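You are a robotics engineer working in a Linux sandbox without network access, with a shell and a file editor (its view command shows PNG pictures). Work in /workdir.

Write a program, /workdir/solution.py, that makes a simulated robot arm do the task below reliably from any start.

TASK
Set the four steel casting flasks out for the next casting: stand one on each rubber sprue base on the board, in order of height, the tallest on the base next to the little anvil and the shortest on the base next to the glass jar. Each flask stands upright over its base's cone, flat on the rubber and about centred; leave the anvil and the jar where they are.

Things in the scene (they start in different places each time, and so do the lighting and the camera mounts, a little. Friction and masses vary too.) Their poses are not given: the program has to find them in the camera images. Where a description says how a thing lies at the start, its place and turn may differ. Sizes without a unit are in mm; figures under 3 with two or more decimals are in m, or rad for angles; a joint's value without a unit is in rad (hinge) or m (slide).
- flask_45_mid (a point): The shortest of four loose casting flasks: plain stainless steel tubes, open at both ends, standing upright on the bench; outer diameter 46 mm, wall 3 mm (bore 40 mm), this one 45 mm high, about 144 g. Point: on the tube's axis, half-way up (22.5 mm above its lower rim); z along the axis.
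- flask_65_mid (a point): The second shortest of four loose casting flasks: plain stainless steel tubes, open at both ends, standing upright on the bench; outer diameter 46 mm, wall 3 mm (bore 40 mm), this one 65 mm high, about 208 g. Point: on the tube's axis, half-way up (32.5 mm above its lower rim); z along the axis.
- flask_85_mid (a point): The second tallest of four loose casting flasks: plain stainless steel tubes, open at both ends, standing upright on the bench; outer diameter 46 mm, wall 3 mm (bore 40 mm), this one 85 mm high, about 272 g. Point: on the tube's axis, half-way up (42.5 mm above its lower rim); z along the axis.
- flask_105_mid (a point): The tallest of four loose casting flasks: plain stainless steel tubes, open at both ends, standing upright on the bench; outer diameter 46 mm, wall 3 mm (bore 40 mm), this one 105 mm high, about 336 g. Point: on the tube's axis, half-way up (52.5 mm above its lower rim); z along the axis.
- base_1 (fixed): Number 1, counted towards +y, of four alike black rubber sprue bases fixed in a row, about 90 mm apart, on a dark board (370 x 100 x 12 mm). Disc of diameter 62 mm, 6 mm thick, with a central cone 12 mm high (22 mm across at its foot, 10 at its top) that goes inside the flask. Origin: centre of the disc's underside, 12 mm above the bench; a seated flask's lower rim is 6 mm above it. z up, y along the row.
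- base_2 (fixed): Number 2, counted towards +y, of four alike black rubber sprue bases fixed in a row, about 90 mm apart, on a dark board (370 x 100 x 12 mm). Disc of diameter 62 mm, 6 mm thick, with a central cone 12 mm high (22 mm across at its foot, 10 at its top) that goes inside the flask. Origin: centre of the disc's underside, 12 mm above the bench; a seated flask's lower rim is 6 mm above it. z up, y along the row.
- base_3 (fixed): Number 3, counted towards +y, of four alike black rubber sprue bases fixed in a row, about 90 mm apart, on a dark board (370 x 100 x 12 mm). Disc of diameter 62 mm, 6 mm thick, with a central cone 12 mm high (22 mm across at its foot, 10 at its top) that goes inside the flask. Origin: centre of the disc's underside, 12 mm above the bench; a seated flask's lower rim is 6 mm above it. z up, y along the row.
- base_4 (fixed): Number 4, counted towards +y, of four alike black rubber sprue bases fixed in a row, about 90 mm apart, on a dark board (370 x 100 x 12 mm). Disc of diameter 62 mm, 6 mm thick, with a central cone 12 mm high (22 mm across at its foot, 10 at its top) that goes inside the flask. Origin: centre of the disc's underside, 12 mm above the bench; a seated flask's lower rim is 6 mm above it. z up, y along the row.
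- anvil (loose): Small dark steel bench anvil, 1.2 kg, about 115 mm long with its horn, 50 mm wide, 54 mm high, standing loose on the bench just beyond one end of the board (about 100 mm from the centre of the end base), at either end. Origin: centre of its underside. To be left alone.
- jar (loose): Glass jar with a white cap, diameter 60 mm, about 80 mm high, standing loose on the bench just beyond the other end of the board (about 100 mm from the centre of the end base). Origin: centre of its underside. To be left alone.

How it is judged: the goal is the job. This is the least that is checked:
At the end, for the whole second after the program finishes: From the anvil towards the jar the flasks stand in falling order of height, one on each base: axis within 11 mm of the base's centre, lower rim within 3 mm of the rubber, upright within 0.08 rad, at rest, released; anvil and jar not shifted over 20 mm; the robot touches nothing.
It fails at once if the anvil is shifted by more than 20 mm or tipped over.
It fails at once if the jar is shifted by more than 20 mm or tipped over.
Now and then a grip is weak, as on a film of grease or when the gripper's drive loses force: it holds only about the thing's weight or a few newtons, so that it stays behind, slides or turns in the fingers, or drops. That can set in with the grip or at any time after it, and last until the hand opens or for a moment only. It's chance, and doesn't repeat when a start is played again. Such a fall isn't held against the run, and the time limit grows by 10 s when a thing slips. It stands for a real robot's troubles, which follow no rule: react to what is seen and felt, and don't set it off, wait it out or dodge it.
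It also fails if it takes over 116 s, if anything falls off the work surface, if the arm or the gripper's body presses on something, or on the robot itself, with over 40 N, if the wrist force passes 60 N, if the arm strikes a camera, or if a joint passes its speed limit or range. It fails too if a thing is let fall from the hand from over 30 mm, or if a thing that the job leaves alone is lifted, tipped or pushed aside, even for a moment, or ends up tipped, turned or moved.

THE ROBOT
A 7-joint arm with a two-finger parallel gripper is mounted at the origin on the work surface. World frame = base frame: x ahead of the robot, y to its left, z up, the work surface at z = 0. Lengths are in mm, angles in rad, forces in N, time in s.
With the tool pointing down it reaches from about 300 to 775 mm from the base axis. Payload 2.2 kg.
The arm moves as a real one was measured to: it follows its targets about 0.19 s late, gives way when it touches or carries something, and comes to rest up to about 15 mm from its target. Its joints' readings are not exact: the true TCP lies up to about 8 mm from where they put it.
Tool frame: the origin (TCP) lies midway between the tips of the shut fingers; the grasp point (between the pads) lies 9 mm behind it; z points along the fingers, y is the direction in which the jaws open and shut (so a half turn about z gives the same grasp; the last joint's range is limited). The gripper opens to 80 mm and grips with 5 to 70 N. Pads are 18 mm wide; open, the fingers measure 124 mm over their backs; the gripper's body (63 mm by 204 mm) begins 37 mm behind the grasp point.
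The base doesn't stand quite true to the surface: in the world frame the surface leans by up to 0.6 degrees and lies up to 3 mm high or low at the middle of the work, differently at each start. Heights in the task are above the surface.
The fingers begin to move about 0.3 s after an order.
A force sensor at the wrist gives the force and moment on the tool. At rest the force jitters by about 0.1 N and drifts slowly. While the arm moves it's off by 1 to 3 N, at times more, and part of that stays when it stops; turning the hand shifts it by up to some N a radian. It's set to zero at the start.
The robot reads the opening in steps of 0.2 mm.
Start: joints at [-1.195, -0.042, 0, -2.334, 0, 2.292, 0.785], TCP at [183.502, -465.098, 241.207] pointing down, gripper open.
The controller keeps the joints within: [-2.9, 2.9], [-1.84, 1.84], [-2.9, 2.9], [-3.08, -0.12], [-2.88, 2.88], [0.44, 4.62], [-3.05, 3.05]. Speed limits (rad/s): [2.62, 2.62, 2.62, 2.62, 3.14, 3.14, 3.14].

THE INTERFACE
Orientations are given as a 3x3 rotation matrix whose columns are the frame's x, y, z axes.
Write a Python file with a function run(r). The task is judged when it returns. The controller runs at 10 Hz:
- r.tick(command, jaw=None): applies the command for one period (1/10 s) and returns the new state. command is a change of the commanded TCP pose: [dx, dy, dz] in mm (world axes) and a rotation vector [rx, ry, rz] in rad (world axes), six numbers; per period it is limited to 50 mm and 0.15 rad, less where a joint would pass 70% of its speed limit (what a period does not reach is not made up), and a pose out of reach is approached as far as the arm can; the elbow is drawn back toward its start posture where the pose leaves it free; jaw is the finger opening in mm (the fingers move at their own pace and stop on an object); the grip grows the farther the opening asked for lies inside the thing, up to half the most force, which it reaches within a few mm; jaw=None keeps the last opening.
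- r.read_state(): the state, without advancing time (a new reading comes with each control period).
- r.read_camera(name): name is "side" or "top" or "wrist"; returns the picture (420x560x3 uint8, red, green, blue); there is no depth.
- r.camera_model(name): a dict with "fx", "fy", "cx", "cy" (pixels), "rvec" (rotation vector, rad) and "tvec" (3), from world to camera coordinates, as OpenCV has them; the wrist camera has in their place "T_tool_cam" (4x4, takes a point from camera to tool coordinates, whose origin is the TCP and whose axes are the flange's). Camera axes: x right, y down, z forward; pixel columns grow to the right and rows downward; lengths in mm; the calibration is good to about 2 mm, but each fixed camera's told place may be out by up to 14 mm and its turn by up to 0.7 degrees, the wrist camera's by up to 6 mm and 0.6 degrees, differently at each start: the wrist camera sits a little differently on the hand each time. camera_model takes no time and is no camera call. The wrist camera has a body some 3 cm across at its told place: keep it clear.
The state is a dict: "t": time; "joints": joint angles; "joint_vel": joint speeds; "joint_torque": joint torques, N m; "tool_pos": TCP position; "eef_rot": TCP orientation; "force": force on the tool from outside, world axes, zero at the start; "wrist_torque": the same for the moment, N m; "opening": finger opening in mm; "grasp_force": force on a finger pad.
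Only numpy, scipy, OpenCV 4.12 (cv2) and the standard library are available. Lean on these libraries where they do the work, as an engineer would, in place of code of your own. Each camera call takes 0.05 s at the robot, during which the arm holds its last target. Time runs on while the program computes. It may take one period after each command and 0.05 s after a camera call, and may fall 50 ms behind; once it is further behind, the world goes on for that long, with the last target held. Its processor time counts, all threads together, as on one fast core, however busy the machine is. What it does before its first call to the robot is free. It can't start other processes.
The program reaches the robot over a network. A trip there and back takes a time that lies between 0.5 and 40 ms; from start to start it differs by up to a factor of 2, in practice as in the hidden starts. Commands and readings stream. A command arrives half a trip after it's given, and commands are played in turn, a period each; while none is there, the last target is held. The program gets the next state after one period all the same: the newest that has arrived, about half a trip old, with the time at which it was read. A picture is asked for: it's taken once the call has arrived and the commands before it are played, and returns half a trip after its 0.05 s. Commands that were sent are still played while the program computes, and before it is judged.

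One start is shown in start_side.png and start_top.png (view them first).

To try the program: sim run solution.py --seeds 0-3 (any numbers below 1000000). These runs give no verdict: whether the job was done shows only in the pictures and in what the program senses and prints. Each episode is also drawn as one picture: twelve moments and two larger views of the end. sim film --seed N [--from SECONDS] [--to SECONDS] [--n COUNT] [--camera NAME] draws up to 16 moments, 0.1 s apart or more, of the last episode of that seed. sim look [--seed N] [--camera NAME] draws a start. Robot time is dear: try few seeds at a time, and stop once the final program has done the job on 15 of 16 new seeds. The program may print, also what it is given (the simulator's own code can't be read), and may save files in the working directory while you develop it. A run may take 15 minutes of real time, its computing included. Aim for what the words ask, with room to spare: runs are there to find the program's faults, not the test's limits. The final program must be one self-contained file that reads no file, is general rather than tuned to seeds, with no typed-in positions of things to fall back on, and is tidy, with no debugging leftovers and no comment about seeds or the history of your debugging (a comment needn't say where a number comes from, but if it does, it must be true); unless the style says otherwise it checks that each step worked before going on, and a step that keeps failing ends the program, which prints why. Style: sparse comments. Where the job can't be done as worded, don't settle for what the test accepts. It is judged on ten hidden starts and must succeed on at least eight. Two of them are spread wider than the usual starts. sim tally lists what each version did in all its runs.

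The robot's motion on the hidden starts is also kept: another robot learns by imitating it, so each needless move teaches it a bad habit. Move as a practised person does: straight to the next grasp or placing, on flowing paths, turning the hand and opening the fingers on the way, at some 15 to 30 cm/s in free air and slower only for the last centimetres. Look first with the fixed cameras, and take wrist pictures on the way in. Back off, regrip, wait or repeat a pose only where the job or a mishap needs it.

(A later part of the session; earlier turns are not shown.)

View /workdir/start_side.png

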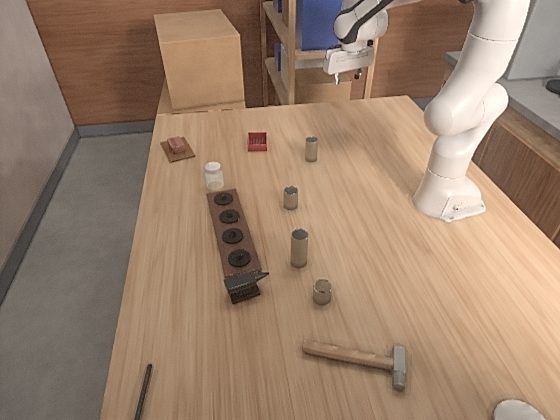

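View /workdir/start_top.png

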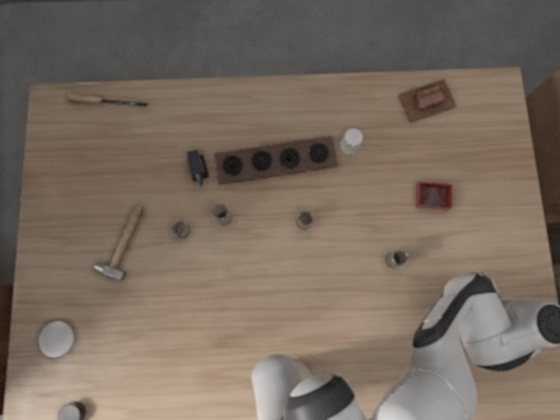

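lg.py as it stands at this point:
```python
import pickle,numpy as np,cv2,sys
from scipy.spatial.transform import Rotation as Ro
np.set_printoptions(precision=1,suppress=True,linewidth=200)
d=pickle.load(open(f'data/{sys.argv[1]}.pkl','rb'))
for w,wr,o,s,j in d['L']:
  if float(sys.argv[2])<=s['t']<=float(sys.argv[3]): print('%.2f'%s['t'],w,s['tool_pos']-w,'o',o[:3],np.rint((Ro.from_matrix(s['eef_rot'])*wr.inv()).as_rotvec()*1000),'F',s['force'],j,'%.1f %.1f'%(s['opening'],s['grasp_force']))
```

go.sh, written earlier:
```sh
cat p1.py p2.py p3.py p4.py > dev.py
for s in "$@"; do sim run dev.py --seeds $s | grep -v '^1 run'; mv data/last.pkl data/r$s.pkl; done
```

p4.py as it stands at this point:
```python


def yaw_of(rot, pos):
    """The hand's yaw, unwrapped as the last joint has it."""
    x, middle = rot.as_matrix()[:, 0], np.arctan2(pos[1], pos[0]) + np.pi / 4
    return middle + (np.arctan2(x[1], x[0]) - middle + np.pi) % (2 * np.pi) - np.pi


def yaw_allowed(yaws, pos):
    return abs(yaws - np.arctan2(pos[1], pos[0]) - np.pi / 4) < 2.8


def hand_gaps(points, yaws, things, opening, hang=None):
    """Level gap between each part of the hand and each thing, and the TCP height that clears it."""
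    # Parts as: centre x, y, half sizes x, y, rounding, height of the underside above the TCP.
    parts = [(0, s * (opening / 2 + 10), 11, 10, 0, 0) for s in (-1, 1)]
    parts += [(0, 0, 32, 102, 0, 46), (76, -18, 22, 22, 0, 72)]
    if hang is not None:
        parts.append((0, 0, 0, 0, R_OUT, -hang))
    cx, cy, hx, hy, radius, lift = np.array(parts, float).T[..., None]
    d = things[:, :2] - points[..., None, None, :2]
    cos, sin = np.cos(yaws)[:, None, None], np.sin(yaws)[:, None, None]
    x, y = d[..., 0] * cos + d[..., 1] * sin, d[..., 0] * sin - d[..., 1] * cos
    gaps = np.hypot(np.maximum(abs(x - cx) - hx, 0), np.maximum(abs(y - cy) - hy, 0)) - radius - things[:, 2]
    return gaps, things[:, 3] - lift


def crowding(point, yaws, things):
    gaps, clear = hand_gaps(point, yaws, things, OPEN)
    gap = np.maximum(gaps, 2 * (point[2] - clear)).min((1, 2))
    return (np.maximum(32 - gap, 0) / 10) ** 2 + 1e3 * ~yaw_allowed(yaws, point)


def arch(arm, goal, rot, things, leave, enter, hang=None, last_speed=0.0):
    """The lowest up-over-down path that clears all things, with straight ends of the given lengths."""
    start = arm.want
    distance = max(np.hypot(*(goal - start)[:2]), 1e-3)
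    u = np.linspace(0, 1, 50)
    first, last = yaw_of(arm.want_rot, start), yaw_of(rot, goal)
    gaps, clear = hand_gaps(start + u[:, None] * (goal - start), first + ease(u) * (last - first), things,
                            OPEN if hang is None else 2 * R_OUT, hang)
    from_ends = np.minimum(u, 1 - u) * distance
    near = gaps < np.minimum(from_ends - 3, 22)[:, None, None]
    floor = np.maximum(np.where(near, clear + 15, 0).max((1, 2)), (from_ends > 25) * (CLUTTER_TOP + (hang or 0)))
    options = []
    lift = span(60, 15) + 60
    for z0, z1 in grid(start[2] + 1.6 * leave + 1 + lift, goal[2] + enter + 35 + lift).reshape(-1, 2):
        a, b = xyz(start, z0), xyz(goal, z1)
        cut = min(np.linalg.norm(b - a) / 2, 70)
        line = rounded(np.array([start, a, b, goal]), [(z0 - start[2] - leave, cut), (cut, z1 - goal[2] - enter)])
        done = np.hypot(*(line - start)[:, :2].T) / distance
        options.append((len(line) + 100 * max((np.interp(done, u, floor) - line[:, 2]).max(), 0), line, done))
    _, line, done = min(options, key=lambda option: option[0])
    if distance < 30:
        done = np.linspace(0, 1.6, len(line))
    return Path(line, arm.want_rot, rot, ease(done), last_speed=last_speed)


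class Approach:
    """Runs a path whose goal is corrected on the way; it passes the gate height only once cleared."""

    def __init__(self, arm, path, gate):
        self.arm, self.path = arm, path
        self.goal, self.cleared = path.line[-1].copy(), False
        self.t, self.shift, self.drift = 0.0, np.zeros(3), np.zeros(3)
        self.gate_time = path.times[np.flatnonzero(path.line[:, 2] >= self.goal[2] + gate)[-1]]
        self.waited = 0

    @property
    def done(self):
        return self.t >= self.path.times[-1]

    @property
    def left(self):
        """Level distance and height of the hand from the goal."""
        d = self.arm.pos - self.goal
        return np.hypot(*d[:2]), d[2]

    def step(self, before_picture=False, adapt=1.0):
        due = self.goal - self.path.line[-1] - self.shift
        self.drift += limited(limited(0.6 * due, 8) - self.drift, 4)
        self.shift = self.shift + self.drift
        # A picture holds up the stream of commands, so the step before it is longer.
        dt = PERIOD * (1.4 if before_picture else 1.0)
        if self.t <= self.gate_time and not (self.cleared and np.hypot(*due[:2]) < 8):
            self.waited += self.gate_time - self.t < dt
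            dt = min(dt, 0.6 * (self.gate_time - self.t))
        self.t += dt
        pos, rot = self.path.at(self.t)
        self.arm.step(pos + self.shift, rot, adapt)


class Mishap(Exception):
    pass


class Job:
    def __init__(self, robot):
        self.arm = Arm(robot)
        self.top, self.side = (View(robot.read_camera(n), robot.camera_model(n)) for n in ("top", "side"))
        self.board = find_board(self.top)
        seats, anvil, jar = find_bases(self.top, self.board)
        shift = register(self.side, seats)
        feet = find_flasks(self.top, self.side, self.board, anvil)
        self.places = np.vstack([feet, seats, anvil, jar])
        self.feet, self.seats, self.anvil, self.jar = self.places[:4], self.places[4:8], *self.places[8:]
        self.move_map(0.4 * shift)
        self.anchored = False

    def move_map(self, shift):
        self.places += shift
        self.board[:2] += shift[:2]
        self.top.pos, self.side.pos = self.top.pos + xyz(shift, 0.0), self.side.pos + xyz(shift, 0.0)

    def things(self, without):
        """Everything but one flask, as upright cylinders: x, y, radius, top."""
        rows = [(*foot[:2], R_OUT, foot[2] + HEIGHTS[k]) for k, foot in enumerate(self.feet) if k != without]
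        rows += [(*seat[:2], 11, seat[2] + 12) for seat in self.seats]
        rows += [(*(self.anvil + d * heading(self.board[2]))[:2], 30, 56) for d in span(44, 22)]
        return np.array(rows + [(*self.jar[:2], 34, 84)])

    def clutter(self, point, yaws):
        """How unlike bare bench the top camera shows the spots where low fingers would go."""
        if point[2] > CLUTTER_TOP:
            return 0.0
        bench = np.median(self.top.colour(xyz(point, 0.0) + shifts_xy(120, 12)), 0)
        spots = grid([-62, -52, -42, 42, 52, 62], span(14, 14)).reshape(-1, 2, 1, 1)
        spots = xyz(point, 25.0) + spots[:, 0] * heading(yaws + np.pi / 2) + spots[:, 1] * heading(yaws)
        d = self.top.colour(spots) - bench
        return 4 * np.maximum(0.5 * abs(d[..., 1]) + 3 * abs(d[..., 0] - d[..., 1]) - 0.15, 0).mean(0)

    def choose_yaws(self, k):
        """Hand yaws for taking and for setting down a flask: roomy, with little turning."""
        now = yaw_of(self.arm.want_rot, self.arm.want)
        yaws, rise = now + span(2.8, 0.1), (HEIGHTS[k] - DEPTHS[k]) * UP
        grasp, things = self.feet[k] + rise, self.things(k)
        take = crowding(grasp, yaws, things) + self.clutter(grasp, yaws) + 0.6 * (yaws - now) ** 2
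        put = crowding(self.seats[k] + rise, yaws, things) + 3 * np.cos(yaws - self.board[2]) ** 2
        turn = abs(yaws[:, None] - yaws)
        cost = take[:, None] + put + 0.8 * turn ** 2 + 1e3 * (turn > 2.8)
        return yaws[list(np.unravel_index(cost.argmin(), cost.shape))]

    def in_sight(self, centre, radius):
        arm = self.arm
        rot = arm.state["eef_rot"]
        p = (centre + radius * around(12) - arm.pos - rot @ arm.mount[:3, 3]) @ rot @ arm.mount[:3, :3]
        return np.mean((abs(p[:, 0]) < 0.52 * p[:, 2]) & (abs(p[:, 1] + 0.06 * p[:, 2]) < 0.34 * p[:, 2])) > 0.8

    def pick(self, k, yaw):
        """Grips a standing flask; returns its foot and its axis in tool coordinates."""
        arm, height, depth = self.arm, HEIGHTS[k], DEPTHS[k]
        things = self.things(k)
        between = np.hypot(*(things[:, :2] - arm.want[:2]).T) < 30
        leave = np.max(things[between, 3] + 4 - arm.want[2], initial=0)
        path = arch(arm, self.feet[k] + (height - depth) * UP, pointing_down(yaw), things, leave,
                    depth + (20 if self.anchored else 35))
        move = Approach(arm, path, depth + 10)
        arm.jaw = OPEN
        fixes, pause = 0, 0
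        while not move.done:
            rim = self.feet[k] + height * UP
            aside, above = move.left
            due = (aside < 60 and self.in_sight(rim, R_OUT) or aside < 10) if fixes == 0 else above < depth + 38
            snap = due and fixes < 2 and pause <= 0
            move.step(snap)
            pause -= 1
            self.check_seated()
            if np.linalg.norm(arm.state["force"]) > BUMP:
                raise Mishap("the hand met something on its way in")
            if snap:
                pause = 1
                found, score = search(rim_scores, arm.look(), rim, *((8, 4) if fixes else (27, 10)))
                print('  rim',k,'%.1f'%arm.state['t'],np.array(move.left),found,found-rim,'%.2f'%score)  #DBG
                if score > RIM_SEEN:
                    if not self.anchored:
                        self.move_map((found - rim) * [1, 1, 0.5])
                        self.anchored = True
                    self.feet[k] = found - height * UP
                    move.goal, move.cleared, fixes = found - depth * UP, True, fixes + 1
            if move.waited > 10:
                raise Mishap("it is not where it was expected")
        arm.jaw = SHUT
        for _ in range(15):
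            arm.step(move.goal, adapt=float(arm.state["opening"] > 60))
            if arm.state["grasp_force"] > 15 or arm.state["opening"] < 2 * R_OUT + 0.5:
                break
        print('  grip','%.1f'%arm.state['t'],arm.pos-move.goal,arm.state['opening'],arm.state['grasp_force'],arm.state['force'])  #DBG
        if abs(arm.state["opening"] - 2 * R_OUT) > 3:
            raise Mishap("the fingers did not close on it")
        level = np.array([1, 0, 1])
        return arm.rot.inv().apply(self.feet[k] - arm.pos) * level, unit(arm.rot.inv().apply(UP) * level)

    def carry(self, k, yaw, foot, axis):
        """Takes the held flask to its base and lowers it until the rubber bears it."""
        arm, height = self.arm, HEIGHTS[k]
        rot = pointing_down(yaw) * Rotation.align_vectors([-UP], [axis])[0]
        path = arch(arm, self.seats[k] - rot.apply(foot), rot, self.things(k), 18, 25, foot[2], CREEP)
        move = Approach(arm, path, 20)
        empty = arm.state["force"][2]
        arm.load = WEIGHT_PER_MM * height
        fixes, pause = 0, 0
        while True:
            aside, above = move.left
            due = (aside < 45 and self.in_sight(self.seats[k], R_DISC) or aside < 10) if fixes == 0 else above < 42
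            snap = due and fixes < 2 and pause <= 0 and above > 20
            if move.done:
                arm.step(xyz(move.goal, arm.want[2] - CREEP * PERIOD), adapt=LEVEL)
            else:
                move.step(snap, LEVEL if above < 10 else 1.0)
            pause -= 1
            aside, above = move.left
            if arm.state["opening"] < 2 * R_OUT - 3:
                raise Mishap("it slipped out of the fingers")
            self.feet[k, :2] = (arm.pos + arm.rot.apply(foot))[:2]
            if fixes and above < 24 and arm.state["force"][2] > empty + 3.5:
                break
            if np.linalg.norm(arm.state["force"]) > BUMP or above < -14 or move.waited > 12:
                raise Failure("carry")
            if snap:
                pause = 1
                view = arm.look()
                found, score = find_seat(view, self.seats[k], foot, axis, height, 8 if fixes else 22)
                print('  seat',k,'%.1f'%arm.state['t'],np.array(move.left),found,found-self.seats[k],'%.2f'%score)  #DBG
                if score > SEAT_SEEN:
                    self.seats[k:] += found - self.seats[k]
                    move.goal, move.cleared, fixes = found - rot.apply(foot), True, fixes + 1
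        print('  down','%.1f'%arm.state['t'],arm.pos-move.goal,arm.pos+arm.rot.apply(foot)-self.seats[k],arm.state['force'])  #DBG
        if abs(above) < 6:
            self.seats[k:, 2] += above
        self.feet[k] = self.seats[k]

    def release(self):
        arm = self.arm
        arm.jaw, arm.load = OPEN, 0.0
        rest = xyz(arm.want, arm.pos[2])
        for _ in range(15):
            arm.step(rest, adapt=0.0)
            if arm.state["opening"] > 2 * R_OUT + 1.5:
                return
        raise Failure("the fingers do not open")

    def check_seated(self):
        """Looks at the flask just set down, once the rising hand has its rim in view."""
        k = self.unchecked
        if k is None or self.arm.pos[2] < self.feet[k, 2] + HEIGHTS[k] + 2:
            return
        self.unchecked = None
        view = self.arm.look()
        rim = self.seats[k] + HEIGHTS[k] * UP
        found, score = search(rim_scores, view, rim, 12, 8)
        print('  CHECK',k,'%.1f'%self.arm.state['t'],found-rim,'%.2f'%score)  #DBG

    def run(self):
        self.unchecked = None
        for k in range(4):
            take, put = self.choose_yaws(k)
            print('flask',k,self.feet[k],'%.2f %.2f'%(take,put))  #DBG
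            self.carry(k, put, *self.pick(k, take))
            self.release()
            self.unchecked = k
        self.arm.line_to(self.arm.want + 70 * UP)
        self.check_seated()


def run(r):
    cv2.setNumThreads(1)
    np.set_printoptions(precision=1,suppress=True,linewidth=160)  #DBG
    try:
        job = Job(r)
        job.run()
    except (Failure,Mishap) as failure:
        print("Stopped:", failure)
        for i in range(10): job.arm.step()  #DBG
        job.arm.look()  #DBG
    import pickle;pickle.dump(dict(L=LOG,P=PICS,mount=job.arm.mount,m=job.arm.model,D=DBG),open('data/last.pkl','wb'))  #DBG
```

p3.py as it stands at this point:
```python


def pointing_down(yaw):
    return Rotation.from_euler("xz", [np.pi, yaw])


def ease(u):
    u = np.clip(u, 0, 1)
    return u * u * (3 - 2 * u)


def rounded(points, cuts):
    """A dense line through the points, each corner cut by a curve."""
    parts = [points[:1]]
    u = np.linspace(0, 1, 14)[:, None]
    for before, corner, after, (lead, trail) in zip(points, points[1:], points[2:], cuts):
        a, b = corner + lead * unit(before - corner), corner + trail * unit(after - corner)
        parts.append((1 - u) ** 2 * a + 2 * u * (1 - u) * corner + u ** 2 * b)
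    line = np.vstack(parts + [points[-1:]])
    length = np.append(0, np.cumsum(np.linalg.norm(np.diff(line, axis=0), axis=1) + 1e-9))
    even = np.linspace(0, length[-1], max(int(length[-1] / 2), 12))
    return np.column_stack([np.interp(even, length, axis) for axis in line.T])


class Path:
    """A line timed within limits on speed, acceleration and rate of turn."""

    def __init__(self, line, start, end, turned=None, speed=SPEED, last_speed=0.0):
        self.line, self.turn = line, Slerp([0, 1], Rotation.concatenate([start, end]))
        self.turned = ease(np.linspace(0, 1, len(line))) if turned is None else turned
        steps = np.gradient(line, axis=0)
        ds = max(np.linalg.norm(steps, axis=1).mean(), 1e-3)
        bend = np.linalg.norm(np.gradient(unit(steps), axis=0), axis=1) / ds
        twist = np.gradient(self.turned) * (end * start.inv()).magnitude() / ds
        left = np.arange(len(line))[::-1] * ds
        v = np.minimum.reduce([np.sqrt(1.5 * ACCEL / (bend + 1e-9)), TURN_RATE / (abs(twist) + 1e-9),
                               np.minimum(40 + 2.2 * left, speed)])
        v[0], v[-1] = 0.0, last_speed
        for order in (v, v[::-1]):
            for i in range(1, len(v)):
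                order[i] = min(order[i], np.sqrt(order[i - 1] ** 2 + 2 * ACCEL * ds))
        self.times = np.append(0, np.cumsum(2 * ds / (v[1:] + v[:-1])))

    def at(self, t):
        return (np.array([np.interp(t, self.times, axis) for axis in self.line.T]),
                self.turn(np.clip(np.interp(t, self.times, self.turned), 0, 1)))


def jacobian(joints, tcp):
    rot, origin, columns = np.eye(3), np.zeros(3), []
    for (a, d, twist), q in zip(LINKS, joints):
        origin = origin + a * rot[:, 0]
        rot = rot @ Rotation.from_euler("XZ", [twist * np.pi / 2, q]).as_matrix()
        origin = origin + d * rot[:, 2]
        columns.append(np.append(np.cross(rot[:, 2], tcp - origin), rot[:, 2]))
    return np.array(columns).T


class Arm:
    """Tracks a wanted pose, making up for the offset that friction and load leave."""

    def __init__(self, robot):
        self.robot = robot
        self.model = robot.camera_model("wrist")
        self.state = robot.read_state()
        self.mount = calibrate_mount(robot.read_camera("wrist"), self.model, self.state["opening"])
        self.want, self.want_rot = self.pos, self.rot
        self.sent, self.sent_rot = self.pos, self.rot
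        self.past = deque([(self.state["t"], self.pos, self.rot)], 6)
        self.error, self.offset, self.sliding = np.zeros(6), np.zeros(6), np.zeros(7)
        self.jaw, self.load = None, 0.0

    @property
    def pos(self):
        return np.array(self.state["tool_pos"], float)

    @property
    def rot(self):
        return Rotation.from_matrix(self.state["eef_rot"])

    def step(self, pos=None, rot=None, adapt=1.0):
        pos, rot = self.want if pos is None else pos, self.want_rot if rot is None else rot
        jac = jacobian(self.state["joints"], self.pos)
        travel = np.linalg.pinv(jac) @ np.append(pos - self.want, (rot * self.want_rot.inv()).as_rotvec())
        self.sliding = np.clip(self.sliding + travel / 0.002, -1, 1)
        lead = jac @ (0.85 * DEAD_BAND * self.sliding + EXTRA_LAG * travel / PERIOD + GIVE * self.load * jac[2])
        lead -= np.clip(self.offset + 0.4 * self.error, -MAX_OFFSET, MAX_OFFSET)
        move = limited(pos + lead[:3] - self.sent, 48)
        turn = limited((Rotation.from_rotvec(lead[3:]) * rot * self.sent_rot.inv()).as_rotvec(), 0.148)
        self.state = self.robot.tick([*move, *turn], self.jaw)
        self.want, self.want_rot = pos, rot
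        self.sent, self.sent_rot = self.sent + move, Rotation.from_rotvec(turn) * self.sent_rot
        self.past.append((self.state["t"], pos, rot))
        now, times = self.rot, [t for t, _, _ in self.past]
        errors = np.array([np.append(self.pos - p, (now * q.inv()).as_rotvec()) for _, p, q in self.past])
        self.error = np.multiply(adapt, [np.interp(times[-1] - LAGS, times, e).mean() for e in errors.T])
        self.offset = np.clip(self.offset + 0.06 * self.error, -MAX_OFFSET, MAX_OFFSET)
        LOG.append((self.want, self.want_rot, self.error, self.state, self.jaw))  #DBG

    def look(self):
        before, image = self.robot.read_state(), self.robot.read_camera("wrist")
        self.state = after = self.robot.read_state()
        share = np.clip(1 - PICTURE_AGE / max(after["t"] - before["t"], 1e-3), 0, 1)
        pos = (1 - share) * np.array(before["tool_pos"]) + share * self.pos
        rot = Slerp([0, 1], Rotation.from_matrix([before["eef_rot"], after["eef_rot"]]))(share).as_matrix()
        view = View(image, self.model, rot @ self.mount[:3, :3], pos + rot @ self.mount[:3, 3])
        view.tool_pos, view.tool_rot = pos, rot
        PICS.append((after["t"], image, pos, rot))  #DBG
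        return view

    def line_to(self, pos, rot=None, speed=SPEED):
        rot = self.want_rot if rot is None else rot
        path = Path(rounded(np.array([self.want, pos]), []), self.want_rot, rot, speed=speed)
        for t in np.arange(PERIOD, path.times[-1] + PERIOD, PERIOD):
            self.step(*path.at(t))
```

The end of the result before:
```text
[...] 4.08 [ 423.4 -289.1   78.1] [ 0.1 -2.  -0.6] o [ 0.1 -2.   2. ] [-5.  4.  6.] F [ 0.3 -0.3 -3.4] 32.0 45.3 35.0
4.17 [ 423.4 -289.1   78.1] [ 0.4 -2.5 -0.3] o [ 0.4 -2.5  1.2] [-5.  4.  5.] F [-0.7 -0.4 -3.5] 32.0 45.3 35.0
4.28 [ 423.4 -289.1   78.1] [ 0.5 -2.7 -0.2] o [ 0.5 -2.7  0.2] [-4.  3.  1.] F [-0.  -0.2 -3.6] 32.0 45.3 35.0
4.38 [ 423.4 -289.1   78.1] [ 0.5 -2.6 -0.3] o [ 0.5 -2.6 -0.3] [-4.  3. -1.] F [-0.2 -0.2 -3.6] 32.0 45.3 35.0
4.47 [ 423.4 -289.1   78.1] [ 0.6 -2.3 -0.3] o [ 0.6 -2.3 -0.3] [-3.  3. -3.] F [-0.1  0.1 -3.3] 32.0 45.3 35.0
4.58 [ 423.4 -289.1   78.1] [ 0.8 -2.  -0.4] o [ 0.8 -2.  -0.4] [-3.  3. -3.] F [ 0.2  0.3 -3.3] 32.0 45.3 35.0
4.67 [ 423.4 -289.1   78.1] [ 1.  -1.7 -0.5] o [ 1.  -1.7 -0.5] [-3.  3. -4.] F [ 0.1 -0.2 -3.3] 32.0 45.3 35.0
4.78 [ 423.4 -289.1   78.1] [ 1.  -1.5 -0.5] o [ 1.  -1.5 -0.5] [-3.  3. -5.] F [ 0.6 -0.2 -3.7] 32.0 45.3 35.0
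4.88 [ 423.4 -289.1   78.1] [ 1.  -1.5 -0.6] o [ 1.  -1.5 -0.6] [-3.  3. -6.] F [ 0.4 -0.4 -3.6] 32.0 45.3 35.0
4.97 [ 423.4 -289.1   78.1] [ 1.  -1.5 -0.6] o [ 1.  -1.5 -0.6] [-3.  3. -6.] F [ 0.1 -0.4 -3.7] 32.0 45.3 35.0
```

```bash
cd /workdir; cat > ed.py <<'E'
def sub(f,*pairs):
    s=open(f).read()
    for a,b in zip(pairs[::2],pairs[1::2]):
        assert a in s,(f,a)
        s=s.replace(a,b)
    open(f,'w').write(s)
def cut(f,a,b,new):
    s=open(f).read();i=s.index(a);j=s.index(b,i) if b else len(s)
    open(f,'w').write(s[:i]+new+s[j:])
E
python3 - <<'E'
from ed import *
sub('p4.py',"or above < -14 or","or (move.done and above < -14) or",
"self.arm.step(pos + self.shift, rot, adapt)","self.arm.step(pos + self.shift, rot, adapt, 2 * PERIOD if before_picture else PERIOD)",
"depth + (20 if self.anchored else 35)","depth + (25 if self.anchored else 45)",
"d = self.arm.pos - self.goal\n","d = self.arm.pos - self.goal\n",
"aside < 60 and self.in_sight(rim","aside < 85 and self.in_sight(rim","aside < 45 and self.in_sight(self","aside < 75 and self.in_sight(self")
cut('p4.py',"    def in_sight","    def pick",'''    def in_sight(self, centre, radius):
        """Whether a circle will be in the wrist picture after the next step."""
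        arm = self.arm
        soon = arm.pos + 0.5 * (arm.want - arm.pos)
        p = (arm.rot.inv().apply(centre + radius * around(12) - soon) - arm.mount[:3, 3]) @ arm.mount[:3, :3]
        return np.mean(np.all(abs(p[:, :2]) < [0.56, 0.42] * p[:, 2:], 1)) > 0.9

''')
sub('p3.py',"adapt=1.0):","adapt=1.0, period=PERIOD):","travel / PERIOD","travel / period","40 + 2.2 * left","38 + 1.9 * left",
"        share = np","        self.past.append((after[\"t\"], self.want, self.want_rot))\n        share = np",
"self.state, self.jaw))  #DBG","dict(self.state,sent=(self.sent,self.sent_rot),load=self.load), self.jaw))  #DBG")
E
bash go.sh 0 1 2
```

```text
seed 0: ran (7.73 s, 0.28 s of it while the program computed)
  peaks (forces smoothed over 0.04 s; joint_speed as a share of its limit): {'wrist_N': 3.89, 'joint_speed': 0.29}
  printed:
    flask 0 [477.4  26.5   0. ] -1.50 -1.70
      rim 0 3.0 [ 22.1 101.3] [478.2  18.2 109.5] [ 0.8 -8.3  4.5] 0.90
      rim 0 3.5 [ 7.6 31.1] [478.   21.8 110. ] [-0.2  3.7  0.5] 0.95
      grip 4.7 [-0.  -1.8  1.2] 45.591 34.90128303878009 [-1.  -0.7  4.2]
    Stopped: it slipped out of the fingers
seed 0 drawn, picture: /workdir/pics/film_39_0.png
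seed 1: ran (29.6 s, 0.33 s of it while the program computed)
  peaks (forces smoothed over 0.04 s; joint_speed as a share of its limit): {'wrist_N': 9.58, 'joint_speed': 0.42}
  printed:
    flask 0 [507.7 341.7   0. ] -0.40 -1.20
      rim 0 4.1 [ 33.1 100.7] [524.8 332.  105.5] [17.1 -9.7  0.5] 0.71
      rim 0 4.7 [ 4.9 30.6] [522.3 333.6 106. ] [-2.5  1.6  0.5] 0.52
      grip 5.8 [-0.7 -2.5 -2.6] 45.089999999999996 36.711537717751526 [-0.5  0.8  2.8]
      seat 0 7.8 [17.2 45.8] [682.6  -4.7  18.2] [  2.2 -10.2   0. ] 0.31
      seat 0 8.1 [10.6 27.4] [681.6  -5.2  18.2] [-1.  -0.5  0. ] 0.38
      down 8.6 [-2.3  0.4  0.1] [-2.7 -0.1  0.1] [-3.6  0.3 10.7]
    flask 1 [495.3  34.1   0.2] -0.90 -1.30
      CHECK 0 9.7 [-2.3  0.3 -1.5] 0.41
      rim 1 10.4 [21.3 74.1] [495.5  24.3  83.2] [ 0.2 -9.8 -2. ] 0.48
      rim 1 10.7 [11.2 43.6] [494.5  26.6  83.2] [-1.   2.3  0. ] 0.49
      grip 12.0 [1.1 0.8 2.5] 44.589 34.934565355069935 [0.5 0.5 0.4]
      seat 1 13.3 [22.7 43.4] [667.4  86.6  18.4] [2.  3.2 0. ] 0.46
      seat 1 13.6 [ 4.  22.7] [665.9  86.3  18.4] [-1.5 -0.2  0. ] 0.47
      down 14.8 [-1.1 -0.9 -2.2] [-1.  -0.9 -2.2] [-4.  -0.3  4.4]
    flask 2 [ 416.3 -187.1    0.2] -1.40 -1.40
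      CHECK 1 16.0 [-2.2 -0.1 -0.5] 0.51
      rim 2 17.4 [26.2 88.9] [ 412.7 -199.1   64.2] [ -3.6 -12.   -1. ] 0.68
      rim 2 17.9 [ 6.2 36.3] [ 411.6 -197.3   65.8] [-1.1  1.8  1.5] 0.46
      grip 19.1 [1.  1.5 2.5] 44.922999999999995 34.9964402004116 [-0.8 -0.3  1.1]
      seat 2 21.3 [31.  74.4] [655.1 177.6  16.1] [0.2 1.8 0. ] 0.52
      seat 2 21.9 [ 2.8 19. ] [653.6 177.4  16.1] [-1.5 -0.2  0. ] 0.48
      down 22.4 [-1.8 -2.2  2.3] [-2.  -2.4  2.3] [-2.6 -0.6  4.7]
    flask 3 [574.3  16.8   0.2] 0.00 -1.10
      CHECK 2 23.5 [-2.1 -4.1 -2. ] 0.67
      rim 3 24.7 [55.9 94.1] [579.2   9.4  44.8] [ 4.9 -7.4 -0.5] 0.76
      rim 3 25.4 [ 5.8 33.2] [577.5  13.2  46.2] [-1.7  3.7  1.5] 0.74
      grip 26.6 [ 0.2 -0.2  2.8] 44.589 34.892025324516 [0.5 2.2 1.2]
    Stopped: it slipped out of the fingers
seed 1 drawn, picture: /workdir/pics/film_40_1.png
seed 2: ran (29.02 s, 0.35 s of it while the program computed)
  peaks (forces smoothed over 0.04 s; joint_speed as a share of its limit): {'wrist_N': 9.96, 'joint_speed': 0.35}
  printed:
    flask 0 [ 432.5 -276.3    0. ] -1.49 -1.69
      rim 0 2.1 [ 35.6 110.1] [ 421.7 -290.4   98.5] [-10.8 -14.1  -6.5] 0.75
      rim 0 2.7 [ 6.1 27.8] [ 423.6 -287.7  101.5] [1.9 2.7 3. ] 0.86
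      grip 3.9 [-0.6 -0.8  2.4] 45.257 34.96975195594132 [-0.8  0.1  1.5]
      seat 0 6.3 [22.3 49.6] [671.9 138.2  14.8] [3.8 6.  0. ] 0.54
      seat 0 6.7 [ 6.5 21.6] [669.9 137.2  14.8] [-2. -1.  0.] 0.51
      down 7.0 [-0.3 -3.9  4.6] [-0.8 -4.2  4.6] [-5.9 -3.8 18. ]
    flask 1 [376.9 268.3  -3.2] -1.39 -1.69
      CHECK 0 8.1 [-2.4 -5.5 -2.5] 0.91
      rim 1 9.3 [28.6 79.1] [379.8 274.   83.2] [2.9 5.7 1.5] 0.64
      rim 1 9.7 [ 4.7 43.9] [378.9 275.7  84.2] [-0.9  1.7  1. ] 0.86
      grip 10.9 [ 1.  -1.9  2.5] 45.257 34.87844030780252 [-0.7 -1.2  2.1]
      seat 1 12.9 [19.8 47.8] [654.3  45.6  19.4] [ 0.5 -1.   0. ] 0.57
      seat 1 13.2 [ 1.3 27.2] [653.   46.1  19.4] [-1.2  0.5  0. ] 0.61
      down 13.7 [-3.3  0.6 -1.7] [-3.9  0.4 -1.8] [-4.7  0.9 12.6]
    flask 2 [463.7 203.9  -3.2] -1.59 -1.69
      CHECK 1 14.8 [-2.9  2.4 -1.5] 0.90
      rim 2 15.7 [27.3 82.6] [465.6 209.   62.2] [1.9 5.1 0.5] 0.83
      rim 2 16.1 [ 5.3 41.7] [465.4 210.7  64.2] [-0.2  1.7  2. ] 0.94
      grip 17.3 [ 0.5 -0.6  2.8] 45.758 34.907406252168585 [-0.5 -0.2  0.5]
      seat 2 19.0 [28.1 72.3] [633.7 -42.9  17.6] [ 1.8 -0.5  0. ] 0.57
      seat 2 19.6 [ 3.  16.5] [632.2 -40.9  17.6] [-1.5  2.   0. ] 0.67
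      down 20.0 [-2.9  0.1 -1. ] [-3.4 -0.1 -1. ] [-7.6  3.6 23. ]
    flask 3 [ 422.1 -106.5   -3.2] -1.69 -1.69
      CHECK 2 21.1 [-3.9  0.7 -1.5] 0.89
      rim 3 22.0 [17.2 68.4] [ 425.2 -105.7   40.2] [ 3.2  0.8 -1.5] 0.79
      rim 3 22.3 [ 4.1 41.6] [ 425.3 -104.7   41.8] [0.  1.  1.5] 0.93
      grip 23.5 [1.  0.6 2.5] 45.424 34.91984229069203 [-0.9 -0.3  1.3]
      seat 3 24.9 [22.2 43.8] [ 625.5 -130.    16.6] [ 2.5 -1.5  0. ] 0.62
      seat 3 25.2 [ 3.7 22.3] [ 624.  -129.7   16.6] [-1.5  0.2  0. ] 0.66
      down 26.2 [-0.6  1.5 -0.2] [-0.5  1.6 -0.2] [-2.1  0.2  5.6]
      CHECK 3 27.7 [-0.8  0.9 -1. ] 0.97
seed 2 drawn, picture: /workdir/pics/film_41_2.png
```

```bash
cd /workdir; python3 lg.py r0 4.5 7; echo; python3 lg.py r1 26.4 29; echo; python3 lg.py r2 17.2 22;  sim film --seed 0 --from 4.8 --to 6.5 --n 12 --camera side
```

View /workdir/pics/film_40_1.png

View /workdir/pics/film_39_0.png

```text
4.52 [478.   21.8  83. ] [-0.5 -2.6  1.5] o [-0.5 -2.6  1.5] [-6.  3.  3.] F [ 0.7 -0.3 -0.4] 32.0 60.3 0.0
4.62 [478.   21.8  83. ] [-0.3 -2.1  1.3] o [-0.3 -2.1  1.3] [-8.  2.  5.] F [ 0.5 -0.4 -0.3] 32.0 50.4 0.0
4.72 [478.   21.8  83. ] [-0.  -1.8  1.2] o [-0. -0.  0.] [-9.  1.  5.] F [-1.  -0.7  4.2] 32.0 45.6 34.9
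4.82 [478.   21.8  86.1] [ 0.3 -1.7 -1.9] o [ 0.3 -1.7  0. ] [-9.  1.  1.] F [-0.6 -0.6  3.4] 32.0 45.6 34.9
4.92 [478.   21.8  95. ] [  1.1  -1.6 -10.5] o [ 1.1 -1.6  0. ] [-7.  0. -3.] F [ 0.7 -0.1 -0.7] 32.0 44.8 11.2
5.02 [479.3  20.9 104.7] [  0.4  -0.8 -18.3] o [ 1.7 -1.8  0. ] [-3. -0. -4.] F [ 0.8 -0.6 -1.8] 32.0 44.8 9.9
5.12 [487.3  14.9 111.5] [ -7.5   4.3 -19.9] o [ 1.5 -2.4 -0. ] [-1.  2. -2.] F [-0.2 -0.1 -2.3] 32.0 44.8 9.9
5.22 [500.9   4.8 118.3] [-18.6  12.5 -17.1] o [ 2.3 -3.   0. ] [-2.  1.  9.] F [ 0.3 -1.2 -1.3] 32.0 44.8 9.9
5.32 [519.5  -9.1 125.3] [-29.3  22.1 -12.9] o [ 4.5 -3.1  0. ] [-4. -2. 31.] F [ 0.1  0.  -1.8] 32.0 41.9 0.0
5.42 [519.5  -9.1 125.3] [-18.   14.   -3.1] o [ 4.9 -3.1  6.8] [-7. -2. 20.] F [-0.4  1.4 -2.2] 32.0 33.2 0.0
5.52 [519.5  -9.1 125.3] [-4.9  3.5  5.7] o [ 5.6 -4.4  9.8] [-8. -7.  5.] F [ 0.9 -2.3  2.6] 32.0 32.2 0.0
5.62 [519.5  -9.1 125.3] [ 0.9 -2.6  8. ] o [ 3.4 -4.5  9. ] [ -5. -14.  -2.] F [ 1.2 -0.5  0.8] 32.0 32.1 0.0
5.72 [519.5  -9.1 125.3] [ 0.2 -3.9  5.5] o [ 0.2 -3.9  5.5] [-3. -9. -3.] F [ 1.1 -1.6  0.3] 32.0 32.1 0.0
5.82 [519.5  -9.1 125.3] [-1.  -2.4  2.4] o [-1.  -2.4  2.4] [-1. -3. -2.] F [ 1.  -0.7 -0.1] 32.0 32.1 0.0
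5.92 [519.5  -9.1 125.3] [-1.5 -0.7  0.7] o [-1.5 -0.7  0.7] [-0.  0. -0.] F [ 1.2 -0.6 -0.1] 32.0 32.1 0.0
6.02 [519.5  -9.1 125.3] [-1.   0.3  0.7] o [-1.   0.3  0.7] [-1. -0.  0.] F [ 0.7  0.1 -0.1] 32.0 32.1 0.0
6.12 [519.5  -9.1 125.3] [0.1 0.3 1.4] o [0.1 0.3 1.4] [-1. -2. -1.] F [ 0.7  0.1 -0.3] 32.0 32.1 0.0
6.22 [519.5  -9.1 125.3] [ 0.8 -0.3  1.9] o [ 0.8 -0.3  1.9] [-1. -4. -2.] F [ 0.9 -0.9  0. ] 32.0 32.1 0.0
6.32 [519.5  -9.1 125.3] [ 1. -1.  2.] o [ 1. -1.  2.] [-1. -4. -3.] F [ 0.7 -0.5 -0.1] 32.0 32.1 0.0

26.48 [577.5  13.2  25.2] [ 0.2 -0.2  2.9] o [ 0.2 -0.2  2.9] [-5. -2. -6.] F [ 0.9  2.3 -0.1] 32.0 50.4 0.0
26.58 [577.5  13.2  25.2] [ 0.2 -0.2  2.8] o [ 0. -0.  0.] [-6. -2. -4.] F [0.5 2.2 1.2] 32.0 44.6 34.9
26.68 [577.5  13.2  28.3] [ 0.2 -0.2 -0.3] o [ 0.2 -0.2  0. ] [-7. -2. -4.] F [0.2 2.2 2.2] 32.0 44.6 34.9
26.78 [577.5  13.2  37.3] [ 0.4 -0.2 -9.1] o [ 0.4 -0.2  0. ] [-6. -2. -4.] F [ 0.7  2.3 -0.3] 32.0 44.8 8.9
26.88 [577.9  14.6  50.6] [  0.2  -1.6 -21.5] o [ 0.6 -0.1  0. ] [-4. -2. -5.] F [ 0.6  2.6 -1. ] 32.0 44.8 6.9
26.98 [580.2  24.1  62. ] [ -2.2 -11.4 -28.2] o [ 0.4 -0.6 -0. ] [-2.  3.  1.] F [ 0.6  3.2 -1.2] 32.0 44.8 6.9
27.08 [584.6  42.5  71. ] [ -5.3 -29.2 -26.4] o [ 1.2 -2.2 -0. ] [-1.  4. 33.] F [-0.1  1.4 -1.1] 32.0 44.6 6.8
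27.18 [590.4  66.4  77.1] [ -6.5 -47.6 -17.3] o [ 4.1 -3.8  0. ] [  1.  -2. 108.] F [-0.5  0.9 -0.1] 32.0 34.6 0.0
27.28 [590.4  66.4  77.1] [  0.4 -33.2  -1.8] o [ 7.7 -3.4  9. ] [  3. -12.  70.] F [-0.4  0.6  1.1] 32.0 32.4 0.0
27.38 [590.4  66.4  77.1] [  5.5 -12.    8.4] o [ 8.8  1.6 12.4] [  5. -19.  28.] F [1.4 3.8 3.1] 32.0 32.1 0.0
27.48 [590.4  66.4  77.1] [ 5.5  4.  10.4] o [ 6.3  7.2 11.2] [  6. -22.  19.] F [0.3 3.9 0.1] 32.0 32.1 0.0
27.58 [590.4  66.4  77.1] [3.7 8.9 8.9] o [3.7 8.9 8.9] [  4. -19.  16.] F [0.6 3.7 0.2] 32.0 32.1 0.0
27.68 [590.4  66.4  77.1] [2.8 5.7 7.1] o [2.8 5.7 7.1] [  2. -16.  10.] F [1.  1.9 1. ] 32.0 32.1 0.0
27.78 [590.4  66.4  77.1] [2.8 0.2 5.9] o [2.8 0.2 5.9] [ -1. -13.  -0.] F [0.2 1.8 0.2] 32.0 32.1 0.0
27.88 [590.4  66.4  77.1] [ 3.  -3.   5.6] o [ 3.  -3.   5.6] [ -2. -13.  -7.] F [ 1.   1.6 -0.1] 32.0 32.1 0.0
27.98 [590.4  66.4  77.1] [ 3.  -3.4  5.5] o [ 3.  -3.4  5.5] [ -1. -13.  -9.] F [ 1.1  2.1 -0.1] 32.0 32.1 0.0
28.08 [590.4  66.4  77.1] [ 2.9 -2.9  5.5] o [ 2.9 -2.9  5.5] [ -1. -13.  -9.] F [1.3 2.1 0.1] 32.0 32.1 0.0
28.18 [590.4  66.4  77.1] [ 2.8 -2.   5.5] o [ 2.8 -2.   5.5] [ -0. -12.  -8.] F [ 0.8  2.2 -0. ] 32.0 32.1 0.0

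17.23 [465.4 210.7  38.2] [ 0.5 -0.8  2.8] o [ 0.5 -0.8  2.8] [3. 2. 1.] F [-0.1 -0.1 -0.3] 32.0 50.4 0.0
17.33 [465.4 210.7  38.2] [ 0.5 -0.6  2.8] o [ 0. -0.  0.] [2. 2. 2.] F [-0.5 -0.2  0.5] 32.0 45.8 34.9
17.43 [465.4 210.7  41.3] [ 0.5 -0.6 -0.3] o [ 0.5 -0.6  0. ] [2. 2. 2.] F [-0.6 -0.7  1.1] 32.0 45.8 34.9
17.53 [465.4 210.7  50.3] [ 0.5 -0.6 -9.1] o [ 0.5 -0.6  0. ] [2. 1. 2.] F [-0.4 -0.5 -0.7] 32.0 45.8 34.9
17.63 [466.2 209.4  63.8] [ -0.4   0.6 -22.3] o [ 0.4 -0.6  0. ] [1. 2. 2.] F [-0.1 -0.7 -2.3] 32.0 45.8 34.9
17.73 [471.7 201.   76.2] [ -6.9   8.3 -31.4] o [-0.7 -1.1 -0. ] [-3. 10.  3.] F [-0.9 -1.  -4.2] 32.0 45.8 34.9
17.83 [482.  185.3  86.6] [-16.5  23.2 -32.5] o [-1.2 -0.1 -0. ] [-7. 14.  4.] F [-0.1  1.  -2.8] 32.0 45.8 34.9
17.93 [496.1 163.8  95. ] [-25.5  40.9 -26.8] o [-0.2  2.2 -0. ] [-9.  8.  8.] F [-2.  -0.4 -2.9] 32.0 45.8 34.9
18.03 [511.1 141.  101.3] [-28.4  53.7 -16.9] o [3.9 4.5 0. ] [-6. -6. 15.] F [-1.8 -0.6  0.1] 32.0 45.8 34.9
18.13 [526.1 118.1 107.3] [-28.4  57.5  -9.6] o [7.1 3.5 6.9] [ -4. -15.  21.] F [-0.   1.9 -1.1] 32.0 45.8 34.9
18.23 [541.1  95.2 113.3] [-28.3  54.6  -6.9] o [ 8.1 -0.8  8.1] [ -4. -16.  23.] F [ 2.  -0.7 -2.1] 32.0 45.8 34.9
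18.33 [556.1  72.4 119.2] [-30.   49.8  -6.7] o [ 6.6 -5.9  7.9] [ -6. -12.  24.] F [ 1.5 -1.2 -2.7] 32.0 45.8 34.9
18.43 [571.1  49.5 125.2] [-33.8  46.6  -7.2] o [ 2.7 -9.   7.4] [-7. -6. 24.] F [ 0.8  0.4 -0.4] 32.0 45.8 34.9
18.53 [586.2  26.6 131.2] [-38.4  46.6  -9.8] o [-1.9 -9.1  4.7] [-9.  3. 24.] F [-0.   1.2 -4.6] 32.0 45.8 34.9
18.63 [599.9   5.6 136.3] [-39.7  47.4 -12. ] o [-4.5 -6.4  1.7] [-9.  8. 22.] F [-0.5  0.1 -2.9] 32.0 45.8 34.9
18.73 [611.4 -11.8 136.7] [-36.5  45.5  -8.4] o [-4.6 -3.1 -0.1] [-8.  8. 17.] F [ 1.4  0.8 -2.4] 32.0 45.8 34.9
18.83 [620.  -25.  132.1] [-29.6  39.4   0.7] o [-3.  -1.2 -0.4] [-6.  5. 11.] F [ 2.   0.4 -2.9] 32.0 45.8 34.9
18.93 [628.3 -37.6 116.7] [-24.   33.5  18.2] o [-1.3 -1.1 -0.2] [-5. -2.  5.] F [ 0.4  0.2 -1.4] 32.0 45.8 34.9
19.13 [631.8 -41.7 103.9] [-8.6  8.8 19.6] o [-0.  -2.9 -1. ] [ -2. -10.  -2.] F [ 1.4 -2.7 -2.3] 32.0 45.8 34.9
19.23 [633.1 -43.1  92.9] [-5.4  3.6 21.3] o [-0.1 -2.9 -2.4] [-2. -8. -3.] F [-0.1 -2.  -1.6] 32.0 45.8 34.9
19.33 [633.5 -43.5  83.6] [-3.   1.6 20. ] o [ 0.1 -1.9 -4.4] [-5. -8. -3.] F [-0.4 -1.1 -2.2] 32.0 45.8 34.9
19.43 [633.5 -43.5  76. ] [-1.9  1.5 16.7] o [-0.4 -0.1 -5.5] [-6. -5. -2.] F [-0.6  0.3 -3.9] 32.0 45.8 34.9
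19.53 [633.6 -43.5  67.4] [-1.5  2.  15.8] o [-1.1  1.6 -4.9] [-7. -3. -0.] F [ 0.1 -0.7 -2.7] 32.0 45.8 34.9
19.73 [632.7 -42.3  62.6] [-0.4  1.5  8.2] o [-1.3  2.7 -1.7] [-7. -0.  1.] F [-0.5 -0.5 -2.2] 32.0 45.8 34.9
19.83 [632.3 -41.8  59.4] [-0.5  0.7  8. ] o [-1.6  2.1 -0.3] [-6.  2.  0.] F [-0. -1. -2.] 32.0 45.8 34.9
19.93 [632.1 -41.5  56.9] [-1.7  0.1  6.3] o [-2.7  1.4 -0. ] [-5.  7. -1.] F [-0.3 -0.4 -2.5] 32.0 45.8 34.9
20.03 [632.1 -41.5  54.4] [-2.9  0.1  4. ] o [-3.4  0.8 -0. ] [-4. 10. -1.] F [-7.6  3.6 23. ] 32.0 45.9 35.0
20.13 [632.1 -41.5  58.4] [-2.6  0.4  0.2] o [-0.  0.  0.] [-3.  9. -1.] F [-2.9 -0.4  2.8] 72.0 45.8 34.9
20.23 [632.1 -41.5  58.4] [-2.6  0.4  0.1] o [-0.  0.  0.] [-2.  9. -1.] F [-3.2 -0.2  3.8] 72.0 45.8 34.9
20.33 [632.1 -41.5  58.4] [-2.7  0.5  0.1] o [-0.  0.  0.] [-2.  9. -2.] F [-2.9 -0.8  4.3] 72.0 45.8 34.9
20.43 [632.1 -41.5  58.4] [-2.8  0.6 -0. ] o [-0.  0.  0.] [-1.  9. -2.] F [-0.3 -0.7 -0.1] 72.0 48.6 0.0
20.53 [632.1 -41.5  61.5] [-3.6  1.5 -3.8] o [-3.6  1.5 -0.7] [ 0. 11. -1.] F [-0.1 -0.4 -0.6] 72.0 57.4 0.0
20.63 [632.1 -41.5  70.4] [ -3.9   2.1 -13. ] o [-3.9  2.1 -1.5] [ 1. 12. -0.] F [-0.3  0.   0.1] 72.0 67.3 0.0
20.73 [632.1 -41.5  85.3] [ -3.6   2.2 -27.3] o [-3.7  2.2 -3.5] [ 2. 11. -0.] F [-0.4 -0.2 -0.8] 72.0 71.5 0.0
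20.83 [628.2 -42.7  98.9] [  0.8   3.3 -35.9] o [-3.1  2.1 -5.4] [ 2. 10. -1.] F [-1.2 -0.3 -1.3] 72.0 72.0 0.0
20.93 [616.2 -46.4 108.1] [ 13.9   6.9 -32.9] o [-1.3  2.2 -4.2] [ 3. 10. -0.] F [ 0.4 -0.9 -0.3] 72.0 72.0 0.0
21.03 [597.  -52.4 112.7] [ 35.3  11.4 -20.2] o [4.3 1.8 0.3] [ 2. -4.  1.] F [0.9 1.6 1.8] 72.0 72.0 0.0
21.23 [571.8 -60.2 113.1] [44.  10.1  3.4] o [ 7.4 -1.2  7.6] [  2. -19.   2.] F [-3.3  1.2  1. ] 72.0 72.0 0.0
21.32 [545.1 -68.4 111.2] [57.4 13.5  9.2] o [ 6.6 -2.2  8.4] [  3. -19.   0.] F [0.6 1.1 1.9] 72.0 72.0 0.0
21.43 [518.4 -76.7 109.2] [64.7 16.3  8.1] o [ 4.  -2.5  4.7] [  4. -18.  -1.] F [ 0.8 -0.4  1.3] 72.0 72.0 0.0
21.52 [491.8 -84.9 107.1] [65.8 17.8  2.8] o [ 1.  -2.2 -1.8] [  5. -12.  -4.] F [ 1.   0.4 -1.2] 72.0 72.0 0.0
21.62 [466.2 -92.8 103.9] [63.6 18.2 -0.6] o [-0.2 -1.6 -6.8] [ 6. -5. -6.] F [-2.6  1.3 -1. ] 72.0 72.0 0.0
21.73 [445.5 -99.2  97.6] [57.1 16.7  1.9] o [-0.9 -1.3 -8.2] [ 7. -1. -7.] F [-1.3 -1.   1.3] 72.0 72.0 0.0
21.82 [ 430.6 -103.9   87.8] [46.6 13.4 10.3] o [-1.  -1.3 -6.5] [ 7. -1. -7.] F [ 0.4 -2.6 -0.1] 72.0 72.0 0.0
21.93 [ 422.3 -106.4   69.4] [32.8  9.3 26.2] o [-1.  -1.1 -3.8] [ 7. -4. -7.] F [ 0.1 -0.7  1.5] 72.0 72.0 0.0
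picture: /workdir/pics/part_0_0.png
```

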